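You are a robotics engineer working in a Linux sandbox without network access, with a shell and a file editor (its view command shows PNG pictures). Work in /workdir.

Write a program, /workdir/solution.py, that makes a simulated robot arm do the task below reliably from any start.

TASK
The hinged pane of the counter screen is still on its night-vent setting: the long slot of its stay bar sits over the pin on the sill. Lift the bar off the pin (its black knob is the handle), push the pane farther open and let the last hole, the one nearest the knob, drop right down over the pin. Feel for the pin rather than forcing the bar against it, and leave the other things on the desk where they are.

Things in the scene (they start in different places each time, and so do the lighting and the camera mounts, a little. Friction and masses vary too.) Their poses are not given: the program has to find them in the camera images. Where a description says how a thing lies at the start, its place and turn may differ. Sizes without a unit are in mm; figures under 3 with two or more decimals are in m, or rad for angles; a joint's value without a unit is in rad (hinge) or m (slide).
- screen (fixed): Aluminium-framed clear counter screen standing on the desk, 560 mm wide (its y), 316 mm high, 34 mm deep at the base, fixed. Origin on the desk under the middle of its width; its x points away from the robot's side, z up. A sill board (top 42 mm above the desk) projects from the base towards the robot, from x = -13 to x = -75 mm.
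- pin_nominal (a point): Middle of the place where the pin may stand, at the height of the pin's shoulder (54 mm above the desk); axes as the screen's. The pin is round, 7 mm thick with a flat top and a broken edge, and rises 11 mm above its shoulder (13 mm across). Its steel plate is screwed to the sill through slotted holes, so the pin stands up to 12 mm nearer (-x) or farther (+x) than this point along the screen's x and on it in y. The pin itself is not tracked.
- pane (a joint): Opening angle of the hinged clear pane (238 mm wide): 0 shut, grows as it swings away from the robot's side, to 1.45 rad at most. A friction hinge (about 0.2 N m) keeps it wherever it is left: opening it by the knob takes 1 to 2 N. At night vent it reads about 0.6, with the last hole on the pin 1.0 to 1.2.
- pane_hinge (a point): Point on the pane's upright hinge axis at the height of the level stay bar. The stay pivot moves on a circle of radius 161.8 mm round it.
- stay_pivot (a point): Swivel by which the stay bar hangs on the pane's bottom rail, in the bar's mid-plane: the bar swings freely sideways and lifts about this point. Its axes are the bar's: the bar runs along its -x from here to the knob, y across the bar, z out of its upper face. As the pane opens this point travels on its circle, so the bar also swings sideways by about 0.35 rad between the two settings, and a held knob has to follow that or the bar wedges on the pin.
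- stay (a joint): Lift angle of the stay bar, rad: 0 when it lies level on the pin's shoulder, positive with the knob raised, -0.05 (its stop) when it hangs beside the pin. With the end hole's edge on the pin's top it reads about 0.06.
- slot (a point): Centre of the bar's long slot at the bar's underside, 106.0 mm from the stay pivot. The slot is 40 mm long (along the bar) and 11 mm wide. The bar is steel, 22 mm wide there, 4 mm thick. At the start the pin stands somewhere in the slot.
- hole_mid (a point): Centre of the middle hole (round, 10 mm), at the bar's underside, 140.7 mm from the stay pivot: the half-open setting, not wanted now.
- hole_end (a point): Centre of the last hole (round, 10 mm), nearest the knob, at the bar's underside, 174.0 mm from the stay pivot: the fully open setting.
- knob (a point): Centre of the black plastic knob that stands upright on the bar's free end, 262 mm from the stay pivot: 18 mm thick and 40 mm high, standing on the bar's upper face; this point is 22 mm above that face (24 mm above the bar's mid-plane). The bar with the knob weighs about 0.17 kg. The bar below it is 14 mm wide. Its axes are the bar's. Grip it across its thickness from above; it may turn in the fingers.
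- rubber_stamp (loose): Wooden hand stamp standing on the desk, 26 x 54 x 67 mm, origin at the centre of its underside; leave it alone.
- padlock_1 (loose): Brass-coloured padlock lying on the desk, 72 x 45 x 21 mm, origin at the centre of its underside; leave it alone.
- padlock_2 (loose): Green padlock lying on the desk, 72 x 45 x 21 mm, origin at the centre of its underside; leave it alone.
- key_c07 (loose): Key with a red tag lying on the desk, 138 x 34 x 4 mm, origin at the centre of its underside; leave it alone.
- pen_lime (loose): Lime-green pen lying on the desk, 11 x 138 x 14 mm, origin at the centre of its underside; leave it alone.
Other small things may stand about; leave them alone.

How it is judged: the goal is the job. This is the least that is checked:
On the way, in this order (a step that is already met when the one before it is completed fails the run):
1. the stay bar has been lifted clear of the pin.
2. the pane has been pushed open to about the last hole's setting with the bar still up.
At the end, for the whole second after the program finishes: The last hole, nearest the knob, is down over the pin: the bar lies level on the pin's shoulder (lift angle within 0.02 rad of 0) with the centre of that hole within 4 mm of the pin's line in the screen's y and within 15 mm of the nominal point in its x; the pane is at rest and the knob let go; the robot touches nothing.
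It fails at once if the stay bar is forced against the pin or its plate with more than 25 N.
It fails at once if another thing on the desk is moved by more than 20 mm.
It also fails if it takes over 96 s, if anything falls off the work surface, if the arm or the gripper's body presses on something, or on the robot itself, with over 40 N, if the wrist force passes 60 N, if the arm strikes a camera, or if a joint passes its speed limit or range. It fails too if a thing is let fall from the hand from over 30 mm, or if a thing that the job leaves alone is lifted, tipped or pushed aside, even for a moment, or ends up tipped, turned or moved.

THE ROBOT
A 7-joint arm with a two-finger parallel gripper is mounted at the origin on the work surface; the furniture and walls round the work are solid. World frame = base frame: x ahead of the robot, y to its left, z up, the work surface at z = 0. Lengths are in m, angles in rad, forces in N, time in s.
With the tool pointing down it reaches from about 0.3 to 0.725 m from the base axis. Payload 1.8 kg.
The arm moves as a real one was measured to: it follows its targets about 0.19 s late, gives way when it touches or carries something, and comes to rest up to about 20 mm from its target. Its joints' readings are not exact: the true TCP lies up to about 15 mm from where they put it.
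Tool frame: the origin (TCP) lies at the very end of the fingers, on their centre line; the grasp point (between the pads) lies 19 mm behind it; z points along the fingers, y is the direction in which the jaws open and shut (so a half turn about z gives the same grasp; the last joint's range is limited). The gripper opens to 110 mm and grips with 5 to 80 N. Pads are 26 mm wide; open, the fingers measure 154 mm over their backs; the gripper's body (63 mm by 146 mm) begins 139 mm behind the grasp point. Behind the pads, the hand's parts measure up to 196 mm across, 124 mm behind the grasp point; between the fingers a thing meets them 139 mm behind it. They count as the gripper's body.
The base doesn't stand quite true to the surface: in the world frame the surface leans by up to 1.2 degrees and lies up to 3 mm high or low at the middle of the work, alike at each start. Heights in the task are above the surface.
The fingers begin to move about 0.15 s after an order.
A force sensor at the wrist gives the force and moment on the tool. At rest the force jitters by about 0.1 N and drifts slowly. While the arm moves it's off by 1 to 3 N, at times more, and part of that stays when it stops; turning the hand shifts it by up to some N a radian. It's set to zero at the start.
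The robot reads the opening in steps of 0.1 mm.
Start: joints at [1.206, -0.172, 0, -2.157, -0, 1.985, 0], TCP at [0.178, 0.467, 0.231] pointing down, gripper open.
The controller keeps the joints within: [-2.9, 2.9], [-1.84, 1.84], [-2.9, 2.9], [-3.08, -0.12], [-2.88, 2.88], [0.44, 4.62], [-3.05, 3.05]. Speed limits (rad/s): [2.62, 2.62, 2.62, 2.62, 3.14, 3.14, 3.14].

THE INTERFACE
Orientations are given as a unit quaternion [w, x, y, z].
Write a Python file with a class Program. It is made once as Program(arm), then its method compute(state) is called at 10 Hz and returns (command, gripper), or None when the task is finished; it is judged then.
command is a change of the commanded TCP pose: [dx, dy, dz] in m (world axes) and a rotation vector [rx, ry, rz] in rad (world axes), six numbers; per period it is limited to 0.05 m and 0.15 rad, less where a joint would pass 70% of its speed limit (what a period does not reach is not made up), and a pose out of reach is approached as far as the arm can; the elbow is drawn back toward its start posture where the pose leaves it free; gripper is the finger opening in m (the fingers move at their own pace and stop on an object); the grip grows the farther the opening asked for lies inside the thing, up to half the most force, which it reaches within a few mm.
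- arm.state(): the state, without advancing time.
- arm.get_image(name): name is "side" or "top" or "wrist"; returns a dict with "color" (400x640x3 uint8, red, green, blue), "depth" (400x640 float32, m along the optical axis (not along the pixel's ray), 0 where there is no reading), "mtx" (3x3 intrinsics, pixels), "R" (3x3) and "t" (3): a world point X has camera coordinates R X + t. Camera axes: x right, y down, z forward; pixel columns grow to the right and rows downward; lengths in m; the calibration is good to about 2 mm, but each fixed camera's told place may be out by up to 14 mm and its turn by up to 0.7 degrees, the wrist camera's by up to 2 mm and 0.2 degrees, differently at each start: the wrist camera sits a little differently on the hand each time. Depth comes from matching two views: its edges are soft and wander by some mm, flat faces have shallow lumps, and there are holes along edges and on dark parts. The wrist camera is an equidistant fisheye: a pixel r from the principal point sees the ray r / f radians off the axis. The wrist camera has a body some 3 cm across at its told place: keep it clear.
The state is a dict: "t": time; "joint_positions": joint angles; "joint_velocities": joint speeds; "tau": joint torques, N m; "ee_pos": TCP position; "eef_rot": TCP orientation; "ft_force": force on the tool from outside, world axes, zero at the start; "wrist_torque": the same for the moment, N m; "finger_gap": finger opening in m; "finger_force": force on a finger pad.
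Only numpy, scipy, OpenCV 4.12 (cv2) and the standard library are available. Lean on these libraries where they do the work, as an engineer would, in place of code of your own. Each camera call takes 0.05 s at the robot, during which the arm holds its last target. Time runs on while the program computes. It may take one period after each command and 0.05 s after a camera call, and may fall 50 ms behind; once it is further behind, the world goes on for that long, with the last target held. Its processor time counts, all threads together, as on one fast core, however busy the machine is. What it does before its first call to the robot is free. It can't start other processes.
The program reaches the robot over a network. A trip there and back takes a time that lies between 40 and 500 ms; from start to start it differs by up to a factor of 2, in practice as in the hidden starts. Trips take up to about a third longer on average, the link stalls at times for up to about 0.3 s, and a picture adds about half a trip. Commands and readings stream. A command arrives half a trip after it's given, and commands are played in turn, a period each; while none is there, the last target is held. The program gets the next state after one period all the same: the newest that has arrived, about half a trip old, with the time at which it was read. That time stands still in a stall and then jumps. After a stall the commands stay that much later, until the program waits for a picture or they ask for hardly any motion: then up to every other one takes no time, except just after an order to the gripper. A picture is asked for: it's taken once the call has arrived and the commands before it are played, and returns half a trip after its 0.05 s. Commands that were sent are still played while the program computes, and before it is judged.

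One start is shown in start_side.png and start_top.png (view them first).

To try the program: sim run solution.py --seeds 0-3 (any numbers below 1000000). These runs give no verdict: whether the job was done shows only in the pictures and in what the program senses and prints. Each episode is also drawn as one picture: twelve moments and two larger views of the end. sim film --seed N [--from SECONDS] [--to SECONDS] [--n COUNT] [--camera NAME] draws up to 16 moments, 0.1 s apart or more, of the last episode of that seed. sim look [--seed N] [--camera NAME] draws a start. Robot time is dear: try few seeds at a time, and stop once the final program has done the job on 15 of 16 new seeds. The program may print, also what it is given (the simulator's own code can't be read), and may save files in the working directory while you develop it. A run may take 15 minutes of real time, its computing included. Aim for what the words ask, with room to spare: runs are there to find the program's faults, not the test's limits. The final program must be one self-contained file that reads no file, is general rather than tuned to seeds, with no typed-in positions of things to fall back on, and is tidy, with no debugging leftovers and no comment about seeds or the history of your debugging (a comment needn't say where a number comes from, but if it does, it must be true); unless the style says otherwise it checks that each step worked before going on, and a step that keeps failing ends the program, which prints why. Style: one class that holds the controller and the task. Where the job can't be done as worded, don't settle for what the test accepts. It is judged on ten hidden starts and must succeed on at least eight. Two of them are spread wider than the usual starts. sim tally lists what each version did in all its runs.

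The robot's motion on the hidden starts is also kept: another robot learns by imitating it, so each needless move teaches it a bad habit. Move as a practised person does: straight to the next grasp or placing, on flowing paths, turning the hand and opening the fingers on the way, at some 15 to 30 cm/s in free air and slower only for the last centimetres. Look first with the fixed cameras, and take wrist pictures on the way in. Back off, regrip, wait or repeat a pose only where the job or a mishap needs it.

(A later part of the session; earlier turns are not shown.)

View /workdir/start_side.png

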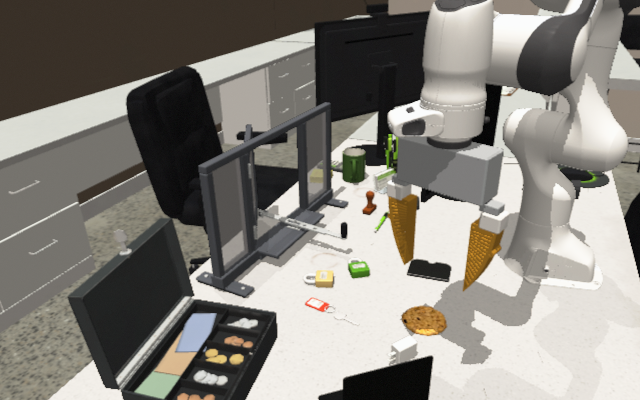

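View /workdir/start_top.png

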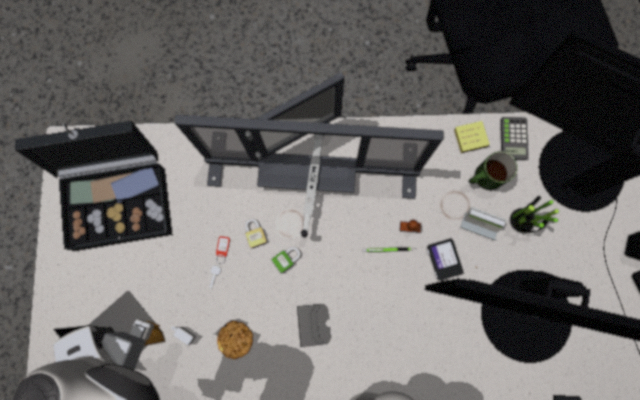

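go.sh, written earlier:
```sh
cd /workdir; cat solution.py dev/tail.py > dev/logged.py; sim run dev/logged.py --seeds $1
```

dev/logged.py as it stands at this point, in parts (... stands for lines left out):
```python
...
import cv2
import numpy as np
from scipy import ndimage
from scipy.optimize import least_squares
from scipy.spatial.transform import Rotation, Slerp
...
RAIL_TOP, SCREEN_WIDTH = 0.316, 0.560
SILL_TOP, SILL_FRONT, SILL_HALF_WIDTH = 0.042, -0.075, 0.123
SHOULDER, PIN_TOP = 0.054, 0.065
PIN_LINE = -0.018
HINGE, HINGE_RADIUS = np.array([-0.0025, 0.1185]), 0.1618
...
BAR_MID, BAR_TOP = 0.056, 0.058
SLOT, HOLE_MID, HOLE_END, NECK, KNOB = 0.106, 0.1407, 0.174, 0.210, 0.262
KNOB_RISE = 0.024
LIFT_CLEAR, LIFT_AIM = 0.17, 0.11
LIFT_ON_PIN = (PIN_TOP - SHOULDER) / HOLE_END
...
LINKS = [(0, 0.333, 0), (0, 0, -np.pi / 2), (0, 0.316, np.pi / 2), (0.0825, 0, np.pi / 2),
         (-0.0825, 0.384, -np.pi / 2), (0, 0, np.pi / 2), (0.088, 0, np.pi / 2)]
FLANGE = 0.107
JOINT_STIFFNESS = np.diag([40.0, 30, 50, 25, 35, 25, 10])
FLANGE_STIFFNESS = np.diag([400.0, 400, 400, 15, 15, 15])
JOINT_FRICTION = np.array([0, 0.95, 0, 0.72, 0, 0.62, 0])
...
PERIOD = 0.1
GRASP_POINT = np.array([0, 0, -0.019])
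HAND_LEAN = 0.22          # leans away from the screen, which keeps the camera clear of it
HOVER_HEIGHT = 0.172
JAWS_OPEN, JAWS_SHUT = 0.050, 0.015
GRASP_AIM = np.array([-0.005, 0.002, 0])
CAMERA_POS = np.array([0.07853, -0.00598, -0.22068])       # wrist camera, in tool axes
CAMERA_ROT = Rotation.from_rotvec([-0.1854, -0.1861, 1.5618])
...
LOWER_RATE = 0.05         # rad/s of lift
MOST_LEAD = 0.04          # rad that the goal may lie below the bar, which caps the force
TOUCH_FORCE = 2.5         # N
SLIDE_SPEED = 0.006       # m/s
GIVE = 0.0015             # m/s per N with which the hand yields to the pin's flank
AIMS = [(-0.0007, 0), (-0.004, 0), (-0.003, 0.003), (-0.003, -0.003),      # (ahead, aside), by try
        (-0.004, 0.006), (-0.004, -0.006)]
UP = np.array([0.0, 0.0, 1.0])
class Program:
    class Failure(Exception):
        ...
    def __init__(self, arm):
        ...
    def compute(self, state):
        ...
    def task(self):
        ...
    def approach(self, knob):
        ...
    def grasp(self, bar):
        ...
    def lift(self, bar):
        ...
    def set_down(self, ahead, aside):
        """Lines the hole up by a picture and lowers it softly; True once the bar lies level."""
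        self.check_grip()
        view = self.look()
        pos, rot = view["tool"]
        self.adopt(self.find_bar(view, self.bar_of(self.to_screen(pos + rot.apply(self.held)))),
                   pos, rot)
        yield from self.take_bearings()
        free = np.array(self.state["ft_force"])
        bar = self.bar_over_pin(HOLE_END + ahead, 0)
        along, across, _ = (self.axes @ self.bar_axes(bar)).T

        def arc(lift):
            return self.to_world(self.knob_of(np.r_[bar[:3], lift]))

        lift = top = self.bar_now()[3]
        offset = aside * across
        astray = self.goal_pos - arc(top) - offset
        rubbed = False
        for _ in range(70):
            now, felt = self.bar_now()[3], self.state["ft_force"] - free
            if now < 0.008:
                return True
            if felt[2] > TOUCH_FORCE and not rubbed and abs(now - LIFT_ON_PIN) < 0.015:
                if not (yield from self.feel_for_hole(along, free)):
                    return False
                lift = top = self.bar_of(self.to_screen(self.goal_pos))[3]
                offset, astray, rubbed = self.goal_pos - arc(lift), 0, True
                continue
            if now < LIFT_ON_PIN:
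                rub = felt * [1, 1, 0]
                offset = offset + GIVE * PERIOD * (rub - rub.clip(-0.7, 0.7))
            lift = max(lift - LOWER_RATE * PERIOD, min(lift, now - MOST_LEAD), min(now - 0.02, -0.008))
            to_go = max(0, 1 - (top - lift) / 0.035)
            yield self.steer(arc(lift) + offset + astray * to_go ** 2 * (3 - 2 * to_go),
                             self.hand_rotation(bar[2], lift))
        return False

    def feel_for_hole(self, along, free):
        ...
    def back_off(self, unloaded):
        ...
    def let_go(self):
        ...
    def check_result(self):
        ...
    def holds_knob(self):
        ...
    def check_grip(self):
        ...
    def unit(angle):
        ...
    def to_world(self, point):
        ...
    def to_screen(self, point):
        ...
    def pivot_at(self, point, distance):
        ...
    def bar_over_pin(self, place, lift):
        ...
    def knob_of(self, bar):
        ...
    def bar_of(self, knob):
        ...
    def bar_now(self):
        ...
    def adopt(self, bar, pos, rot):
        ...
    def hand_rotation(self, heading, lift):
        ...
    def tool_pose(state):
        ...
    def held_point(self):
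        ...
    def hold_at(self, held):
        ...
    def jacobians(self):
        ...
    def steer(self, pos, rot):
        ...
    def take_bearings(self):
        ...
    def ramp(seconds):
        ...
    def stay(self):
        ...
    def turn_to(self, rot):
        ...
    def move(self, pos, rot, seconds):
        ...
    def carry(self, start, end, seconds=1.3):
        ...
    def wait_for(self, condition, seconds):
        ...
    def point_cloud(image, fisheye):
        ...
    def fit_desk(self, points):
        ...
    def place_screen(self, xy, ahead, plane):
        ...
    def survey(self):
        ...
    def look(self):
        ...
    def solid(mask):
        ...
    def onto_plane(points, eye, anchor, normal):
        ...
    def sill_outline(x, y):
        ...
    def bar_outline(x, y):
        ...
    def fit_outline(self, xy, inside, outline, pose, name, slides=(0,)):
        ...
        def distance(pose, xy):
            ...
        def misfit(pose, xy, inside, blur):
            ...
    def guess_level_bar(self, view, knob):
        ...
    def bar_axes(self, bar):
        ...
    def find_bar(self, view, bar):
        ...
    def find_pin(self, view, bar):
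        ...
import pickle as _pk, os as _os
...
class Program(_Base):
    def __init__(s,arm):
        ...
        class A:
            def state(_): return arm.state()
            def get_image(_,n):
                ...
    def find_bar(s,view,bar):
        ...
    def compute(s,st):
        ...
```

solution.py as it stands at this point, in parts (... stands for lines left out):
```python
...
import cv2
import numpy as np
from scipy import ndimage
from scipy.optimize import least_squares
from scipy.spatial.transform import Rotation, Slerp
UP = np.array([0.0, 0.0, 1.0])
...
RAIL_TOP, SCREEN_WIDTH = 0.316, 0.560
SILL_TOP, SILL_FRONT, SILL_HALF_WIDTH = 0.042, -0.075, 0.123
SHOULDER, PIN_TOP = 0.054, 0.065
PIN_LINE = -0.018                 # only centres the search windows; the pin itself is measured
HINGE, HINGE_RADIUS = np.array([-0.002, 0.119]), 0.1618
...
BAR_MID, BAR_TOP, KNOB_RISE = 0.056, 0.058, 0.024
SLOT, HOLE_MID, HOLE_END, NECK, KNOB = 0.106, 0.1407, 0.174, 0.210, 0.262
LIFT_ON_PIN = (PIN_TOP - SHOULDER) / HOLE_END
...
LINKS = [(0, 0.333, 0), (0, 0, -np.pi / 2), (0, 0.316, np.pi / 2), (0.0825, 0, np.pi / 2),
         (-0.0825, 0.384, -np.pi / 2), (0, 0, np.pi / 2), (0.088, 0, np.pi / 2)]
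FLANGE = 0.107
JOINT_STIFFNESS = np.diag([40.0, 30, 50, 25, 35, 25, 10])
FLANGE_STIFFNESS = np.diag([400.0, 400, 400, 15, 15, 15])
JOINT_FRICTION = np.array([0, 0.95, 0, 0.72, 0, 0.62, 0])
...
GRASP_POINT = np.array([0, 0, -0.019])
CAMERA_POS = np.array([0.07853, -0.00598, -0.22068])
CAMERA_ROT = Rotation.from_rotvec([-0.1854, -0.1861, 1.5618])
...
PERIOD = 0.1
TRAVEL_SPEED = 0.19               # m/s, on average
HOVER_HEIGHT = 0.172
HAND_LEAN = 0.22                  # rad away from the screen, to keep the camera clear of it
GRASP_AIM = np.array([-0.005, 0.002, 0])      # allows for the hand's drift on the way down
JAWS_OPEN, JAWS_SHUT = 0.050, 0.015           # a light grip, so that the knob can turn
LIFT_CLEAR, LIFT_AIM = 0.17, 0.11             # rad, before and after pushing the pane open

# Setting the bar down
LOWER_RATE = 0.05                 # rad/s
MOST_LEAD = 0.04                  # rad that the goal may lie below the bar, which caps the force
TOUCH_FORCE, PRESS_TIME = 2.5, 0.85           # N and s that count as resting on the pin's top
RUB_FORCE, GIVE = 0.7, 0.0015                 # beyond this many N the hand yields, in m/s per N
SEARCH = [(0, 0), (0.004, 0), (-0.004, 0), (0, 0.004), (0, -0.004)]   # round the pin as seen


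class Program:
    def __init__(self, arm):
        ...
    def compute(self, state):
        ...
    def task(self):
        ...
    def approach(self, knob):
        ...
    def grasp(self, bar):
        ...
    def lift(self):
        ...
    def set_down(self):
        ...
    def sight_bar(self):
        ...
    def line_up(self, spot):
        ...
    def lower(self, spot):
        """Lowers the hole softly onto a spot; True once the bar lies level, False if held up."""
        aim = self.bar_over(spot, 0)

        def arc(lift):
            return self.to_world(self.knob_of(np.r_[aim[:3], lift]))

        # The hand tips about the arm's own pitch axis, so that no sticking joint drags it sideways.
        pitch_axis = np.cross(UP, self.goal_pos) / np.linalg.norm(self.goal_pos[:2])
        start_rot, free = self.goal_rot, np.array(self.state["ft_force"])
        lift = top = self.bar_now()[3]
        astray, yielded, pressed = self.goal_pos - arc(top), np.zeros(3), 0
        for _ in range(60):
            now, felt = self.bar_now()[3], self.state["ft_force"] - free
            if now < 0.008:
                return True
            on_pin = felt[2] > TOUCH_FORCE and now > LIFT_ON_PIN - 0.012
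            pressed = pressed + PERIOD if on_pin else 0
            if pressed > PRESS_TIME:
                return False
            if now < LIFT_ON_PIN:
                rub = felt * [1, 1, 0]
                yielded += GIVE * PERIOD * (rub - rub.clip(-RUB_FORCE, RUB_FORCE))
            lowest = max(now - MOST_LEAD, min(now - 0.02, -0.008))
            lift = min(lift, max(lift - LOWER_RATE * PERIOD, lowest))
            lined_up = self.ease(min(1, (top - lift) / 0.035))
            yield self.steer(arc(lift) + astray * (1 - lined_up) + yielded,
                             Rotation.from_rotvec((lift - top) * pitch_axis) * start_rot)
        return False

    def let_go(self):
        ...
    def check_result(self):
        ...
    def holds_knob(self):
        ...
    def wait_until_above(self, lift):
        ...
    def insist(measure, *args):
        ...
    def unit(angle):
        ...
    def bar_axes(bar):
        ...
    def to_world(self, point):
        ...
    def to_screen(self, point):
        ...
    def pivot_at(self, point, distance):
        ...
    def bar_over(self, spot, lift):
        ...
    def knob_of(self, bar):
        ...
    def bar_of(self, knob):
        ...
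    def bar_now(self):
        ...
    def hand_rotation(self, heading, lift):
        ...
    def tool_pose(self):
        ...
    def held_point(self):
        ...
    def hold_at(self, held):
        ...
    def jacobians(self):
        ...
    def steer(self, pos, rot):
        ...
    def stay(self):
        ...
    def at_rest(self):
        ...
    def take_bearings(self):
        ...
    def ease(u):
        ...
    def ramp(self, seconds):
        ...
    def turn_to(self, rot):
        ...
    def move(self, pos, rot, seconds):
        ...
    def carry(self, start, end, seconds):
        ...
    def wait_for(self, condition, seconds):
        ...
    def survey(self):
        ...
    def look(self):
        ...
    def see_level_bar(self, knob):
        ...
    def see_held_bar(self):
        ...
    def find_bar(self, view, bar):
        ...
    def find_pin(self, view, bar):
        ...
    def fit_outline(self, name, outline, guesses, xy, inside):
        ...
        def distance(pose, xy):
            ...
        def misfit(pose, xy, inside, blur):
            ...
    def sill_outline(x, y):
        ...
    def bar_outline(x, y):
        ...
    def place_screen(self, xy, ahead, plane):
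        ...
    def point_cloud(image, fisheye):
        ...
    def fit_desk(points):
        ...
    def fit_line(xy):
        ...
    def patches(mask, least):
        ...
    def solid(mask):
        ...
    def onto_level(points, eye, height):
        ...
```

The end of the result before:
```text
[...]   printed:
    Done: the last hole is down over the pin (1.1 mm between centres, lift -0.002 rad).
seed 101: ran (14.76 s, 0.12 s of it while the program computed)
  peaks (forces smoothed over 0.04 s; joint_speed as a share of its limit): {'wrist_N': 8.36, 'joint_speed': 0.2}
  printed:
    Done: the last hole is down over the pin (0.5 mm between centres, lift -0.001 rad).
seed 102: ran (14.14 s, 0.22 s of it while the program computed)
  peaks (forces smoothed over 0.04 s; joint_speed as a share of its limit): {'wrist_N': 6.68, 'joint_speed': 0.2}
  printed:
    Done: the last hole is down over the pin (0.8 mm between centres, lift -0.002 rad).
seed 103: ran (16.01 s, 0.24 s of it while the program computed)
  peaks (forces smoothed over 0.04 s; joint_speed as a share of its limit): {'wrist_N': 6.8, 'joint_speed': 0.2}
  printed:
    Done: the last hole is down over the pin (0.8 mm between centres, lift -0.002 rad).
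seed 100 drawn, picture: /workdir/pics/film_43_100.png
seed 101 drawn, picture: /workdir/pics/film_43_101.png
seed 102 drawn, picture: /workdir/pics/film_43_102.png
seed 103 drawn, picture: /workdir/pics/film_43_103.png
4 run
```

```bash
cd /workdir; bash dev/go.sh 100-101; for f in $(ls -t dev/runs/*|head -2); do python3 dev/show.py $f approach,grasp 2 | cut -c1-150; done
```

```text
seed 100: ran (16.77 s, 0.42 s of it while the program computed)
  peaks (forces smoothed over 0.04 s; joint_speed as a share of its limit): {'wrist_N': 9.75, 'joint_speed': 0.21}
  printed:
    Done: the last hole is down over the pin (1.2 mm between centres, lift -0.002 rad).
    /workdir/dev/runs/15_2300.pkl
seed 101: ran (15.07 s, 0.47 s of it while the program computed)
  peaks (forces smoothed over 0.04 s; joint_speed as a share of its limit): {'wrist_N': 8.43, 'joint_speed': 0.2}
  printed:
    Done: the last hole is down over the pin (0.7 mm between centres, lift -0.001 rad).
    /workdir/dev/runs/14_2301.pkl
seed 100 drawn, picture: /workdir/pics/film_45_100.png
seed 101 drawn, picture: /workdir/pics/film_45_101.png
2 run
 6.20 lift     goal  -63.4   61.2    5.1 | at  -63.9   61.4   -0.6 | d   98.2 side  -1.0 lift -0.002 | F   -3.8    2.7   -0.4 | gap 15.4 17 | s [-0.6 
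 6.40 lift     goal  -61.7   60.5   18.1 | at  -63.9   61.4   -0.6 | d   98.3 side  -1.0 lift -0.002 | F   -3.8    2.8   -0.2 | gap 15.4 17 | s [-1.0 
 6.60 lift     goal  -59.2   59.4   32.6 | at  -63.9   61.4   -0.6 | d   98.2 side  -1.0 lift -0.002 | F   -3.7    2.9   -0.3 | gap 15.4 17 | s [-1.0 
 6.80 lift     goal  -56.9   58.5   42.5 | at  -63.9   61.3   -0.6 | d   98.3 side  -1.0 lift -0.002 | F   -3.7    2.9   -0.5 | gap 15.4 17 | s [-1.0 
 7.00 lift     goal  -56.6   58.4   44.0 | at  -64.2   58.9    3.7 | d   98.5 side  -1.8 lift 0.014 | F   -3.1    4.1   -2.0 | gap 15.4 17 | s [-1.0  
 7.20 lift     goal  -56.6   58.4   44.0 | at  -62.3   57.3   17.8 | d   99.0 side  -1.9 lift 0.068 | F   -3.1    4.1   -2.2 | gap 15.4 17 | s [-1.0  
 7.40 lift     goal  -56.6   58.4   44.0 | at  -59.6   54.2   34.0 | d   99.4 side  -2.5 lift 0.131 | F   -3.5    3.6   -2.0 | gap 15.4 17 | s [-1.0  
 7.60 carry    goal  -53.6   53.6   43.0 | at  -56.9   52.1   45.9 | d   99.7 side  -2.8 lift 0.178 | F   -2.6    2.8   -0.8 | gap 15.4 17 | s [0.6 1.
 7.80 carry    goal  -45.1   42.0   40.5 | at  -55.7   52.4   49.1 | d   99.7 side  -2.5 lift 0.190 | F   -1.9    2.5   -1.7 | gap 15.4 17 | s [1.0 1.
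 8.00 carry    goal  -32.3   28.2   37.2 | at  -55.8   52.9   49.1 | d   99.5 side  -2.4 lift 0.190 | F   -1.9    2.4   -2.2 | gap 15.4 17 | s [1.0 1.
 8.20 carry    goal  -17.9   15.7   33.7 | at  -56.0   53.4   48.8 | d   99.2 side  -2.3 lift 0.189 | F   -2.1    2.0   -1.9 | gap 15.4 17 | s [1.0 1.
 8.40 carry    goal   -5.4    6.4   30.7 | at  -56.5   52.2   45.3 | d  100.2 side  -2.5 lift 0.175 | F   -4.9    3.2   -0.5 | gap 15.4 17 | s [1.0 1.
 8.60 carry    goal    2.1    1.2   28.9 | at  -50.1   42.4   41.7 | d  110.3 side  -1.9 lift 0.161 | F   -5.1    3.0   -0.6 | gap 15.4 17 | s [1.0 1.
 8.80 set_down goal    0.9    3.9   29.5 | at  -40.0   31.4   40.0 | d  123.4 side  -1.1 lift 0.154 | F   -4.7    1.9   -0.8 | gap 15.4 17 | s [1.0 1.
 9.93 lower    goal   -1.5    2.1   27.1 | at   -2.4    2.6   29.6 | d  167.2 side  -0.3 lift 0.114 | F   -4.2    1.3   -0.7 | gap 15.4 17 | s [ 1.0 -
10.12 lower    goal    0.7    1.0   24.5 | at   -2.4    2.6   29.6 | d  167.2 side  -0.3 lift 0.114 | F   -4.2    1.2   -0.8 | gap 15.4 17 | s [ 1.0 -
10.32 lower    goal    2.6    0.1   21.9 | at   -2.4    2.6   29.6 | d  167.2 side  -0.3 lift 0.114 | F   -4.0    1.3   -0.6 | gap 15.4 17 | s [ 1.0 -
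10.53 lower    goal    2.5    0.0   19.4 | at   -1.8    2.2   29.8 | d  167.7 side  -0.4 lift 0.115 | F   -4.4    1.4   -0.5 | gap 15.4 17 | s [ 0.2 -
10.72 lower    goal    2.2   -0.0   17.8 | at   -0.7    0.6   28.0 | d  169.2 side  -1.0 lift 0.107 | F   -4.0    1.4   -0.5 | gap 15.4 17 | s [-0.8 -
10.93 lower    goal    1.8   -0.0   15.2 | at   -0.4   -0.1   24.2 | d  170.2 side  -1.2 lift 0.093 | F   -4.9    1.9   -0.3 | gap 15.4 17 | s [-1.0 -
11.12 lower    goal    1.5   -0.0   12.6 | at    1.0   -0.5   21.5 | d  172.2 side  -0.8 lift 0.082 | F   -4.6    2.1   -0.6 | gap 15.4 17 | s [-1.0 -
11.32 lower    goal    1.1    0.0   10.0 | at    1.1   -0.2   19.3 | d  172.6 side  -0.6 lift 0.074 | F   -4.2    2.0   -0.8 | gap 15.4 17 | s [-1.0 -
11.53 lower    goal    0.8    0.0    7.4 | at    0.9   -0.0   17.4 | d  172.8 side  -0.4 lift 0.066 | F   -4.1    2.2   -0.7 | gap 15.4 17 | s [-1.0 -
11.72 lower    goal    0.5    0.0    4.8 | at    0.5    0.1   14.7 | d  172.8 side  -0.3 lift 0.056 | F   -4.1    1.7   -1.2 | gap 15.4 17 | s [-0.9 -
11.93 lower    goal    0.2    0.0    2.2 | at    0.1    0.2   12.2 | d  172.7 side  -0.2 lift 0.046 | F   -4.2    1.6   -0.9 | gap 15.4 17 | s [-0.3 -
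12.12 lower    goal   -0.0    0.0   -0.5 | at   -0.2    0.3    9.7 | d  172.7 side  -0.2 lift 0.037 | F   -4.5    1.7   -0.7 | gap 15.4 17 | s [ 0.7 -
12.32 lower    goal   -0.2    0.0   -2.1 | at   -0.5    0.5    7.5 | d  172.7 side  -0.1 lift 0.029 | F   -4.2    1.7   -0.9 | gap 15.4 17 | s [ 1.0 -
12.52 lower    goal   -0.2    0.0   -2.1 | at   -0.8    0.6    5.4 | d  172.7 side  -0.0 lift 0.021 | F   -3.9    1.7   -1.1 | gap 15.4 17 | s [ 1.0 -
12.72 lower    goal   -0.2    0.1   -2.1 | at   -1.1    0.7    3.4 | d  172.6 side   0.0 lift 0.013 | F   -3.6    1.8   -1.3 | gap 15.4 17 | s [ 1.0 -
12.92 let_go   goal   -0.2    0.1   -3.1 | at   -1.3    0.7    0.4 | d  172.6 side   0.1 lift 0.002 | F   -4.5    2.1   -1.2 | gap 15.4 17 | s [ 1.0 -
13.12 let_go   goal   -0.2    0.1   -3.1 | at   -1.3    0.7   -0.4 | d  172.7 side   0.1 lift -0.002 | F   -8.0    2.0    5.7 | gap 15.4 17 | s [ 1.0 
13.32 let_go   goal   -0.2    0.1   -3.1 | at   -1.3    0.7   -0.4 | d  172.7 side   0.1 lift -0.002 | F   -8.0    2.1    5.5 | gap 15.4 17 | s [ 1.0 
13.53 let_go   goal   -0.2    0.1   -3.1 | at   -1.3    0.7   -0.5 | d  172.7 side   0.1 lift -0.002 | F   -9.0    2.0    7.2 | gap 15.4 17 | s [ 1.0 
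13.72 let_go   goal   -3.5    0.1   10.4 | at    1.7    0.4   -0.0 | d  175.7 side   0.8 lift -0.000 | F   -2.6    1.7    0.1 | gap 45.7 0 | s [-0.6 -
13.93 let_go   goal  -10.2    0.2   38.2 | at    2.8    0.1   -0.6 | d  176.8 side   0.9 lift -0.002 | F   -2.2    1.6   -0.4 | gap 49.9 0 | s [-1.0 -
14.12 let_go   goal  -15.7    0.2   61.2 | at    2.8    0.1   -0.7 | d  176.9 side   0.9 lift -0.003 | F   -2.3    1.5   -0.3 | gap 50.0 0 | s [-1.0 -
14.32          goal  -16.4   -0.0   64.7 | at    3.1   -0.1   -1.0 | d  177.1 side   0.8 lift -0.004 | F   -2.5    1.6   -0.5 | gap 50.0 0 | s [-1.0 -
3.5667 bar [ 73.1 -23.6 -41.9  -3.0] guess [ 74.6 -23.3 -40.1   0.0] err 0.00 origin [606.8 123.3  13.4]
5.7833 bar [ 73.1 -23.5 -45.4  -2.3] guess [ 73.0 -24.2 -49.3   0.0] err 0.00 origin [604.9 125.4  12.5]
9.6083 bar [129.6  25.6 279.1 120.3] guess [130.0  25.4 274.7 120.1] err 0.00 origin [607.9 121.1  11.7]
15.1333 bar [138.3  38.9 341.9  -1.8] guess [138.8  40.2 343.9   0.0] err 0.00 origin [607.7 121.1  11.9]
pin [-25.0 -18.5] hinge [ -2.3 119.2] held [ -0.1   0.8 -23.8]
 5.66 lift     goal  -62.9   58.6    1.0 | at  -63.0   58.6   -0.5 | d  100.0 side  -1.0 lift -0.002 | F    3.9   -2.9    0.9 | gap 15.4 17 | s [ 0.2 
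 5.86 lift     goal  -61.8   58.2   11.1 | at  -63.0   58.6   -0.5 | d  100.0 side  -1.0 lift -0.002 | F    4.0   -2.9    0.9 | gap 15.4 17 | s [-1.0 
 6.06 lift     goal  -59.6   57.3   25.6 | at  -63.0   58.6   -0.5 | d  100.0 side  -1.0 lift -0.002 | F    4.0   -2.8    1.1 | gap 15.4 17 | s [-1.0 
 6.26 lift     goal  -57.0   56.3   38.4 | at  -63.1   58.3   -0.2 | d  100.1 side  -1.1 lift -0.001 | F    4.4   -2.1   -0.4 | gap 15.4 17 | s [-1.0 
 6.45 lift     goal  -55.7   55.7   44.0 | at  -63.1   55.6    6.7 | d  100.3 side  -1.9 lift 0.026 | F    5.9   -0.8   -2.9 | gap 15.4 17 | s [-1.0  
 6.66 lift     goal  -55.7   55.7   44.0 | at  -60.6   54.2   22.5 | d  100.8 side  -2.0 lift 0.086 | F    5.0   -2.2   -1.3 | gap 15.4 17 | s [-1.0  
 6.86 carry    goal  -54.9   54.5   43.7 | at  -57.2   52.1   39.6 | d  101.0 side  -2.2 lift 0.153 | F    5.7   -2.6   -1.1 | gap 15.4 17 | s [-0.2  
 7.06 carry    goal  -49.1   46.1   41.9 | at  -54.7   51.3   49.8 | d  100.9 side  -2.2 lift 0.193 | F    6.1   -3.0   -1.7 | gap 15.4 17 | s [1.0 1.
 7.26 carry    goal  -38.3   33.5   38.9 | at  -55.2   51.9   49.9 | d  100.2 side  -2.3 lift 0.193 | F    5.5   -3.0   -2.0 | gap 15.4 17 | s [1.0 1.
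 7.46 carry    goal  -24.5   20.6   35.4 | at  -55.8   52.1   47.8 | d  100.2 side  -2.3 lift 0.185 | F    2.9   -1.8   -1.3 | gap 15.4 17 | s [1.0 1.
 7.66 carry    goal  -10.9   10.1   32.1 | at  -55.1   47.9   43.5 | d  103.5 side  -2.6 lift 0.168 | F    1.7   -1.7   -0.6 | gap 15.4 17 | s [1.0 1.
 7.86 carry    goal   -0.7    3.1   29.6 | at  -45.9   35.9   40.7 | d  116.4 side  -2.0 lift 0.157 | F    2.4   -1.8   -0.6 | gap 15.4 17 | s [1.0 1.
 8.06 carry    goal    3.2    0.4   28.6 | at  -32.8   22.2   37.7 | d  132.9 side  -1.6 lift 0.145 | F    2.3   -1.5   -0.5 | gap 15.4 17 | s [1.0 1.
 8.93 lower    goal   -1.7    1.7   28.1 | at   -1.7    1.8   29.4 | d  167.9 side  -0.6 lift 0.113 | F    2.1   -1.2   -0.3 | gap 15.4 17 | s [0.5 0.
 9.13 lower    goal   -0.1    1.1   25.5 | at   -1.8    1.9   29.4 | d  167.9 side  -0.6 lift 0.113 | F    2.2   -1.4   -0.4 | gap 15.4 17 | s [ 1.0 -
 9.32 lower    goal    1.9    0.4   22.9 | at   -1.8    1.9   29.4 | d  167.9 side  -0.6 lift 0.113 | F    2.1   -1.2   -0.5 | gap 15.4 17 | s [ 1.0 -
 9.53 lower    goal    2.7    0.0   20.3 | at   -0.9    0.9   29.5 | d  168.7 side  -0.9 lift 0.113 | F    2.0   -1.3   -0.1 | gap 15.4 17 | s [ 0.7 -
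 9.73 lower    goal    2.2   -0.0   17.7 | at   -0.6    0.2   26.6 | d  169.6 side  -1.2 lift 0.102 | F    2.1   -1.1   -0.3 | gap 15.4 17 | s [-0.9 -
 9.93 lower    goal    1.8    0.0   15.1 | at    0.0    0.0   23.1 | d  170.9 side  -0.9 lift 0.089 | F    2.0   -1.2   -0.0 | gap 15.4 17 | s [-1.0 -
10.13 lower    goal    1.5   -0.0   12.5 | at    1.1    0.0   20.7 | d  172.4 side  -0.5 lift 0.079 | F    2.0   -1.2   -0.2 | gap 15.4 17 | s [-1.0 -
10.32 lower    goal    1.1   -0.0    9.9 | at    0.9    0.3   18.0 | d  172.7 side  -0.2 lift 0.069 | F    2.1   -1.2   -0.2 | gap 15.4 17 | s [-1.0 -
10.53 lower    goal    0.8   -0.0    7.3 | at    0.5    0.4   14.9 | d  172.7 side  -0.1 lift 0.057 | F    1.7   -1.1   -0.1 | gap 15.4 17 | s [-1.0 -
10.73 lower    goal    0.5   -0.0    4.7 | at    0.2    0.4   12.1 | d  172.8 side  -0.1 lift 0.046 | F    1.8   -1.4   -0.5 | gap 15.4 17 | s [-1.0 -
10.93 lower    goal    0.2    0.0    2.1 | at   -0.2    0.6    9.5 | d  172.8 side   0.0 lift 0.036 | F    2.0   -1.1   -0.3 | gap 15.4 17 | s [-0.9 -
11.13 lower    goal   -0.0    0.0   -0.5 | at   -0.5    0.7    6.9 | d  172.8 side   0.1 lift 0.027 | F    2.1   -1.3   -0.2 | gap 15.4 17 | s [-0.3 -
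11.33 lower    goal   -0.2    0.0   -2.1 | at   -0.8    0.9    4.5 | d  172.7 side   0.2 lift 0.017 | F    1.8   -1.0    0.1 | gap 15.4 17 | s [ 0.3 -
11.53 lower    goal   -0.3    0.0   -2.9 | at   -1.0    1.1    2.3 | d  172.7 side   0.3 lift 0.009 | F    2.0   -1.2   -0.0 | gap 15.4 17 | s [ 0.7 -
11.72 let_go   goal   -0.3    0.0   -2.9 | at   -1.2    1.2    0.3 | d  172.7 side   0.4 lift 0.001 | F    2.0   -1.5   -0.1 | gap 15.4 17 | s [ 0.7 -
11.93 let_go   goal   -0.3    0.0   -2.9 | at   -1.2    1.2   -0.1 | d  172.8 side   0.4 lift -0.000 | F   -0.8   -0.5    5.2 | gap 15.4 17 | s [ 0.7 
12.13 let_go   goal   -0.3    0.0   -2.9 | at   -1.2    1.2   -0.2 | d  172.8 side   0.4 lift -0.001 | F   -0.3   -0.9    4.2 | gap 16.0 7 | s [ 0.7 -
12.33 let_go   goal   -3.5    0.2   10.6 | at    2.4    0.4    0.6 | d  176.4 side   1.0 lift 0.002 | F    4.2   -1.4    0.8 | gap 48.9 0 | s [-0.9 -1
12.53 let_go   goal  -10.0    0.7   38.4 | at    2.9    0.4    0.6 | d  176.8 side   1.0 lift 0.002 | F    3.9   -1.1    0.8 | gap 50.0 0 | s [-1.0 -1
12.73 let_go   goal  -15.5    1.1   61.4 | at    2.9    0.3    0.6 | d  176.8 side   1.0 lift 0.002 | F    4.1   -1.2    0.9 | gap 50.0 0 | s [-1.0 -1
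12.93          goal  -16.2    0.7   64.8 | at    2.5   -0.1    5.7 | d  175.9 side   0.5 lift 0.022 | F    3.6   -1.4   -0.7 | gap 50.0 0 | s [-1.0 -1
3.2667 bar [ 74.7 -21.4 -25.8  -2.7] guess [ 82.3 -24.1 -37.8   0.0] err 0.00 origin [617.9 135.8  13.2]
5.3083 bar [ 75.1 -22.9 -30.9  -1.9] guess [ 74.7 -21.5 -23.4   0.0] err 0.00 origin [615.9 138.0  12.6]
8.725 bar [130.3  26.5 285.9 119.5] guess [130.5  26.2 281.2 119.4] err 0.00 origin [618.8 133.7  11.7]
13.5 bar [138.9  38.7 342.5  -1.2] guess [138.8  40.1 346.1   0.0] err 0.00 origin [618.4 134.0  11.9]
pin [-24.8 -19.0] hinge [ -2.3 119.2] held [ -1.0   0.9 -17.8]
```

```bash
cd /workdir; python3 - <<'E'
s=open('solution.py').read()
def rep(a,b):
    global s
    assert s.count(a)==1,a
    s=s.replace(a,b)
rep("LOWER_RATE = 0.05                 # rad/s","LOWER_RATE, LANDING_RATE = 0.05, 0.016        # rad/s; the second just above the pin's shoulder")
rep('''            lowest = max(now - MOST_LEAD, min(now - 0.02, -0.008))
            lift = min(lift, max(lift - LOWER_RATE * PERIOD, lowest))
''','''            rate = np.interp(lift, [0.006, 0.02], [LANDING_RATE, LOWER_RATE])
            lift = min(lift, max(lift - rate * PERIOD, now - MOST_LEAD))
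''')
rep("if now < 0.008:","if now < 0.01:")
rep('''        for _ in range(60):
            now''','''        for _ in range(70):
            now''')
open('solution.py','w').write(s)
E
sim run solution.py --seeds 200-203 | grep -v drawn
```

```text
seed 200: ran (16.76 s, 0.31 s of it while the program computed)
  peaks (forces smoothed over 0.04 s; joint_speed as a share of its limit): {'wrist_N': 2.4, 'joint_speed': 0.2}
  printed:
    Done: the last hole is down over the pin (1.3 mm between centres, lift -0.002 rad).
seed 201: ran (14.66 s, 0.26 s of it while the program computed)
  peaks (forces smoothed over 0.04 s; joint_speed as a share of its limit): {'wrist_N': 3.41, 'joint_speed': 0.2}
  printed:
    Done: the last hole is down over the pin (0.3 mm between centres, lift -0.001 rad).
seed 202: ran (16.67 s, 0.23 s of it while the program computed)
  peaks (forces smoothed over 0.04 s; joint_speed as a share of its limit): {'wrist_N': 4.38, 'joint_speed': 0.2}
  printed:
    Done: the last hole is down over the pin (0.9 mm between centres, lift 0.001 rad).
seed 203: ran (16.7 s, 0.24 s of it while the program computed)
  peaks (forces smoothed over 0.04 s; joint_speed as a share of its limit): {'wrist_N': 8.68, 'joint_speed': 0.21}
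  printed:
    Done: the last hole is down over the pin (0.6 mm between centres, lift -0.001 rad).
4 run
```

```bash
cd /workdir; sim run solution.py --seeds 204-209 | grep -v drawn;  sim run solution.py --seeds 210-215 | grep -v drawn; ls pics | grep _2[01][0-9].png
```

```text
seed 204: ran (15.81 s, 0.27 s of it while the program computed)
  peaks (forces smoothed over 0.04 s; joint_speed as a share of its limit): {'wrist_N': 7.48, 'joint_speed': 0.2}
  printed:
    Done: the last hole is down over the pin (0.8 mm between centres, lift -0.002 rad).
seed 205: ran (14.48 s, 0.24 s of it while the program computed)
  peaks (forces smoothed over 0.04 s; joint_speed as a share of its limit): {'wrist_N': 2.45, 'joint_speed': 0.21}
  printed:
    Done: the last hole is down over the pin (0.6 mm between centres, lift 0.001 rad).
seed 206: ran (16.86 s, 0.21 s of it while the program computed)
  peaks (forces smoothed over 0.04 s; joint_speed as a share of its limit): {'wrist_N': 5.03, 'joint_speed': 0.21}
  printed:
    Done: the last hole is down over the pin (1.2 mm between centres, lift -0.001 rad).
seed 207: ran (15.27 s, 0.23 s of it while the program computed)
  peaks (forces smoothed over 0.04 s; joint_speed as a share of its limit): {'wrist_N': 2.61, 'joint_speed': 0.2}
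  printed:
    Done: the last hole is down over the pin (0.9 mm between centres, lift 0.000 rad).
seed 208: ran (16.41 s, 0.25 s of it while the program computed)
  peaks (forces smoothed over 0.04 s; joint_speed as a share of its limit): {'wrist_N': 8.89, 'joint_speed': 0.2}
  printed:
    Done: the last hole is down over the pin (1.2 mm between centres, lift -0.001 rad).
seed 209: ran (16.39 s, 0.25 s of it while the program computed)
  peaks (forces smoothed over 0.04 s; joint_speed as a share of its limit): {'wrist_N': 3.95, 'joint_speed': 0.19}
  printed:
    Done: the last hole is down over the pin (0.4 mm between centres, lift -0.000 rad).
6 run
seed 210: ran (15.18 s, 0.26 s of it while the program computed)
  peaks (forces smoothed over 0.04 s; joint_speed as a share of its limit): {'wrist_N': 2.56, 'joint_speed': 0.2}
  printed:
    Done: the last hole is down over the pin (0.6 mm between centres, lift -0.003 rad).
seed 211: ran (16.0 s, 0.29 s of it while the program computed)
  peaks (forces smoothed over 0.04 s; joint_speed as a share of its limit): {'wrist_N': 2.7, 'joint_speed': 0.2}
  printed:
    Done: the last hole is down over the pin (0.6 mm between centres, lift -0.001 rad).
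seed 212: ran (15.91 s, 0.28 s of it while the program computed)
  peaks (forces smoothed over 0.04 s; joint_speed as a share of its limit): {'wrist_N': 4.94, 'joint_speed': 0.2}
  printed:
    Done: the last hole is down over the pin (0.6 mm between centres, lift -0.001 rad).
seed 213: ran (14.57 s, 0.22 s of it while the program computed)
  peaks (forces smoothed over 0.04 s; joint_speed as a share of its limit): {'wrist_N': 7.84, 'joint_speed': 0.21}
  printed:
    Done: the last hole is down over the pin (1.2 mm between centres, lift -0.000 rad).
seed 214: ran (16.61 s, 0.25 s of it while the program computed)
  peaks (forces smoothed over 0.04 s; joint_speed as a share of its limit): {'wrist_N': 3.08, 'joint_speed': 0.21}
  printed:
    Done: the last hole is down over the pin (0.9 mm between centres, lift -0.001 rad).
seed 215: ran (15.16 s, 0.12 s of it while the program computed)
  peaks (forces smoothed over 0.04 s; joint_speed as a share of its limit): {'wrist_N': 2.6, 'joint_speed': 0.21}
  printed:
    Done: the last hole is down over the pin (0.8 mm between centres, lift -0.002 rad).
6 run
film_49_200.png
film_49_201.png
film_49_202.png
film_49_203.png
film_55_204.png
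film_55_205.png
film_55_206.png
film_55_207.png
film_55_208.png
film_55_209.png
film_61_210.png
film_61_211.png
film_61_212.png
film_61_213.png
film_61_214.png
film_61_215.png
```

```bash
cd /workdir; python3 - <<'E'
import cv2,glob,numpy as np
fs=sorted(glob.glob('pics/film_*_2[01][0-9].png'),key=lambda f:f[-7:])
o=[]
for f in fs:
    im=cv2.imread(f)[675:]; c=cv2.resize(im[20:280,170:450],(400,372),interpolation=cv2.INTER_CUBIC); cv2.putText(c,f[-7:-4],(5,20),0,.7,(0,255,255),2); o.append(c)
cv2.imwrite('dev/a.png',np.vstack([np.hstack(o[i:i+4]) for i in range(0,16,4)]))
E
sim tally | tail -30; grep -nE "seed|debug|open\(|pickle" solution.py; python3 -m pyflakes solution.py 2>/dev/null; wc -l solution.py
```

View /workdir/dev/a.png

View /workdir/pics/film_55_208.png

```text
versions 1-4: 9 runs
version 5, dev/logged.py: 3 runs, on seeds 4-6; peak wrist force 6 N, highest fall 0 mm, largest shift of a thing to be left alone 0 mm
version 6, dev/cap2.py: 20 runs, on seeds 10-29; peak wrist force 0 N, highest fall 0 mm, largest shift of a thing to be left alone 0 mm
version 7, dev/inj_11.py: 1 runs, on seeds 11; peak wrist force 7 N, highest fall 0 mm, largest shift of a thing to be left alone 0 mm
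version 8, dev/inj_16.py: 1 runs, on seeds 16; peak wrist force 9 N, highest fall 0 mm, largest shift of a thing to be left alone 0 mm
version 9, dev/inj_14.py: 1 runs, on seeds 14; peak wrist force 8 N, highest fall 0 mm, largest shift of a thing to be left alone 0 mm
version 10, dev/inj_g.py: 1 runs, on seeds 19; peak wrist force 1 N, highest fall 0 mm, largest shift of a thing to be left alone 0 mm
version 11, dev/inj_g.py: 1 runs, on seeds 19; peak wrist force 9 N, highest fall 0 mm, largest shift of a thing to be left alone 0 mm
version 12, dev/inj_19.py: 1 runs, on seeds 19; peak wrist force 7 N, highest fall 0 mm, largest shift of a thing to be left alone 0 mm
version 13, dev/inj_18.py: 1 runs, on seeds 18; peak wrist force 9 N, highest fall 0 mm, largest shift of a thing to be left alone 0 mm
version 14, solution.py: 4 runs, on seeds 100-103; peak wrist force 10 N, highest fall 0 mm, largest shift of a thing to be left alone 0 mm
version 15, dev/logged.py: 2 runs, on seeds 100-101; peak wrist force 10 N, highest fall 0 mm, largest shift of a thing to be left alone 0 mm
version 16, solution.py as it stands: 16 runs, on seeds 200-215; peak wrist force 9 N, highest fall 0 mm, largest shift of a thing to be left alone 0 mm
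583 solution.py
```

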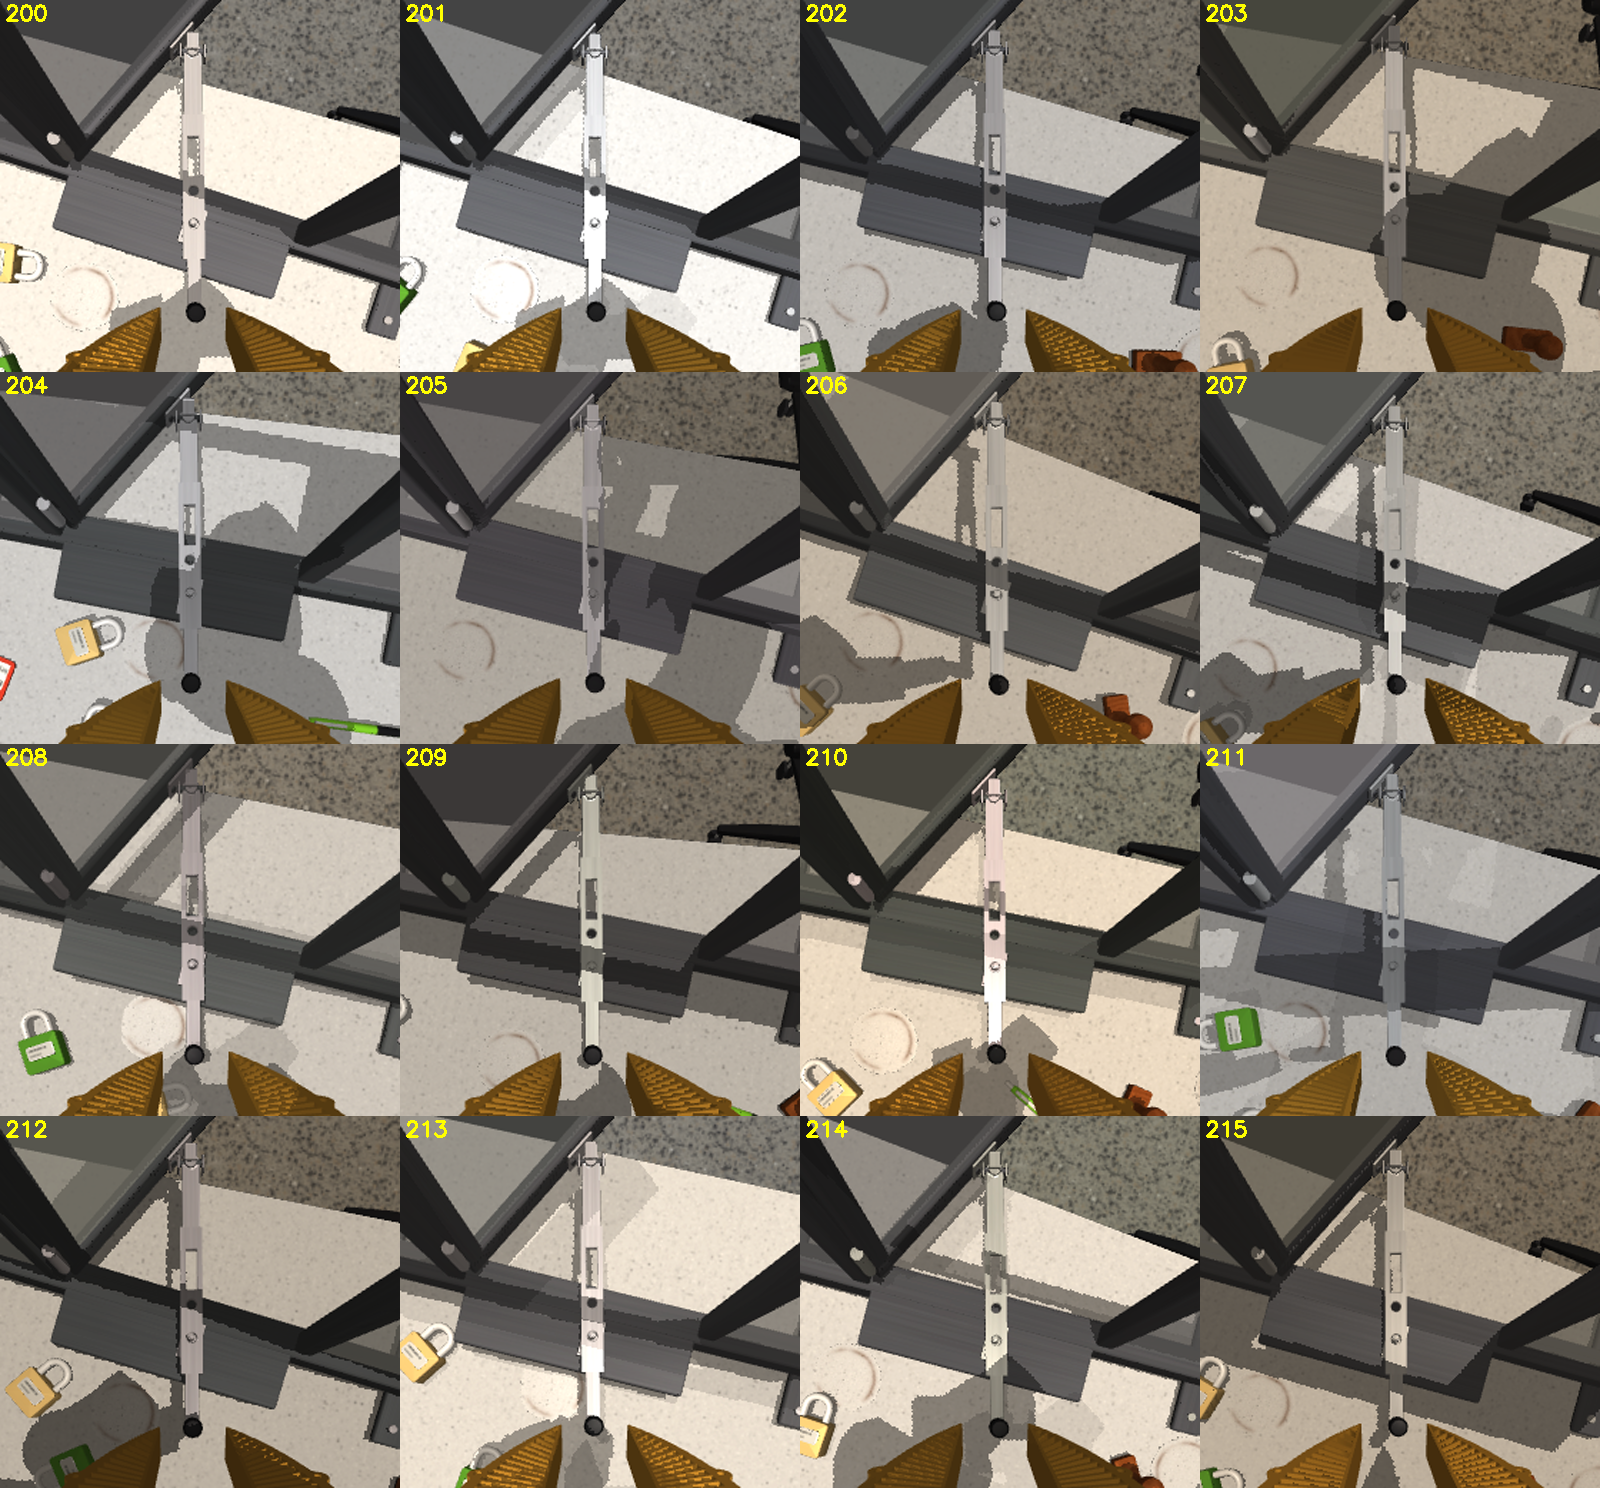

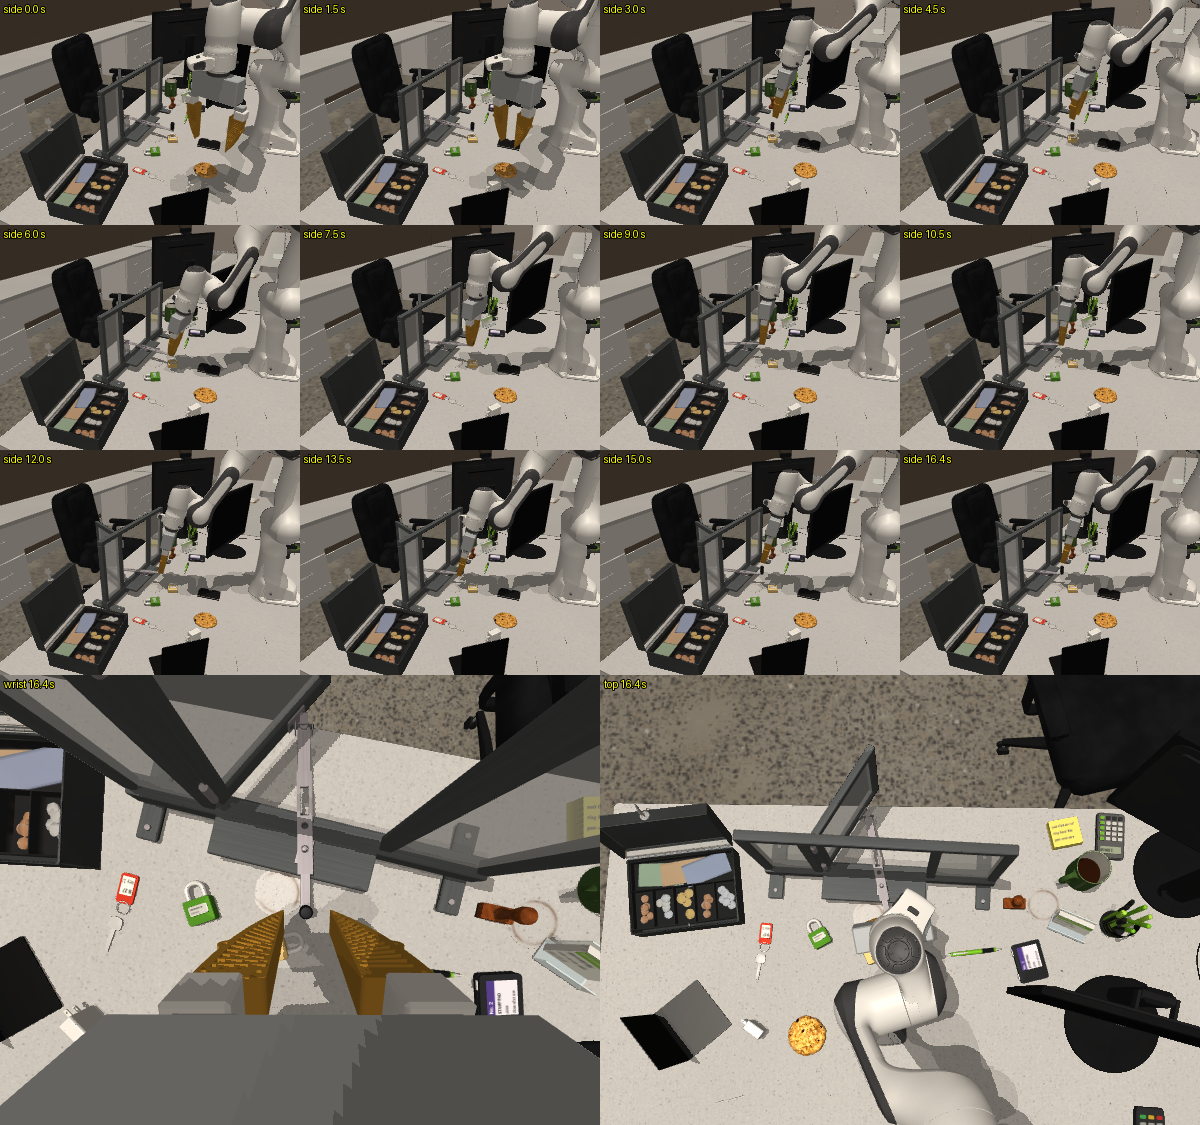

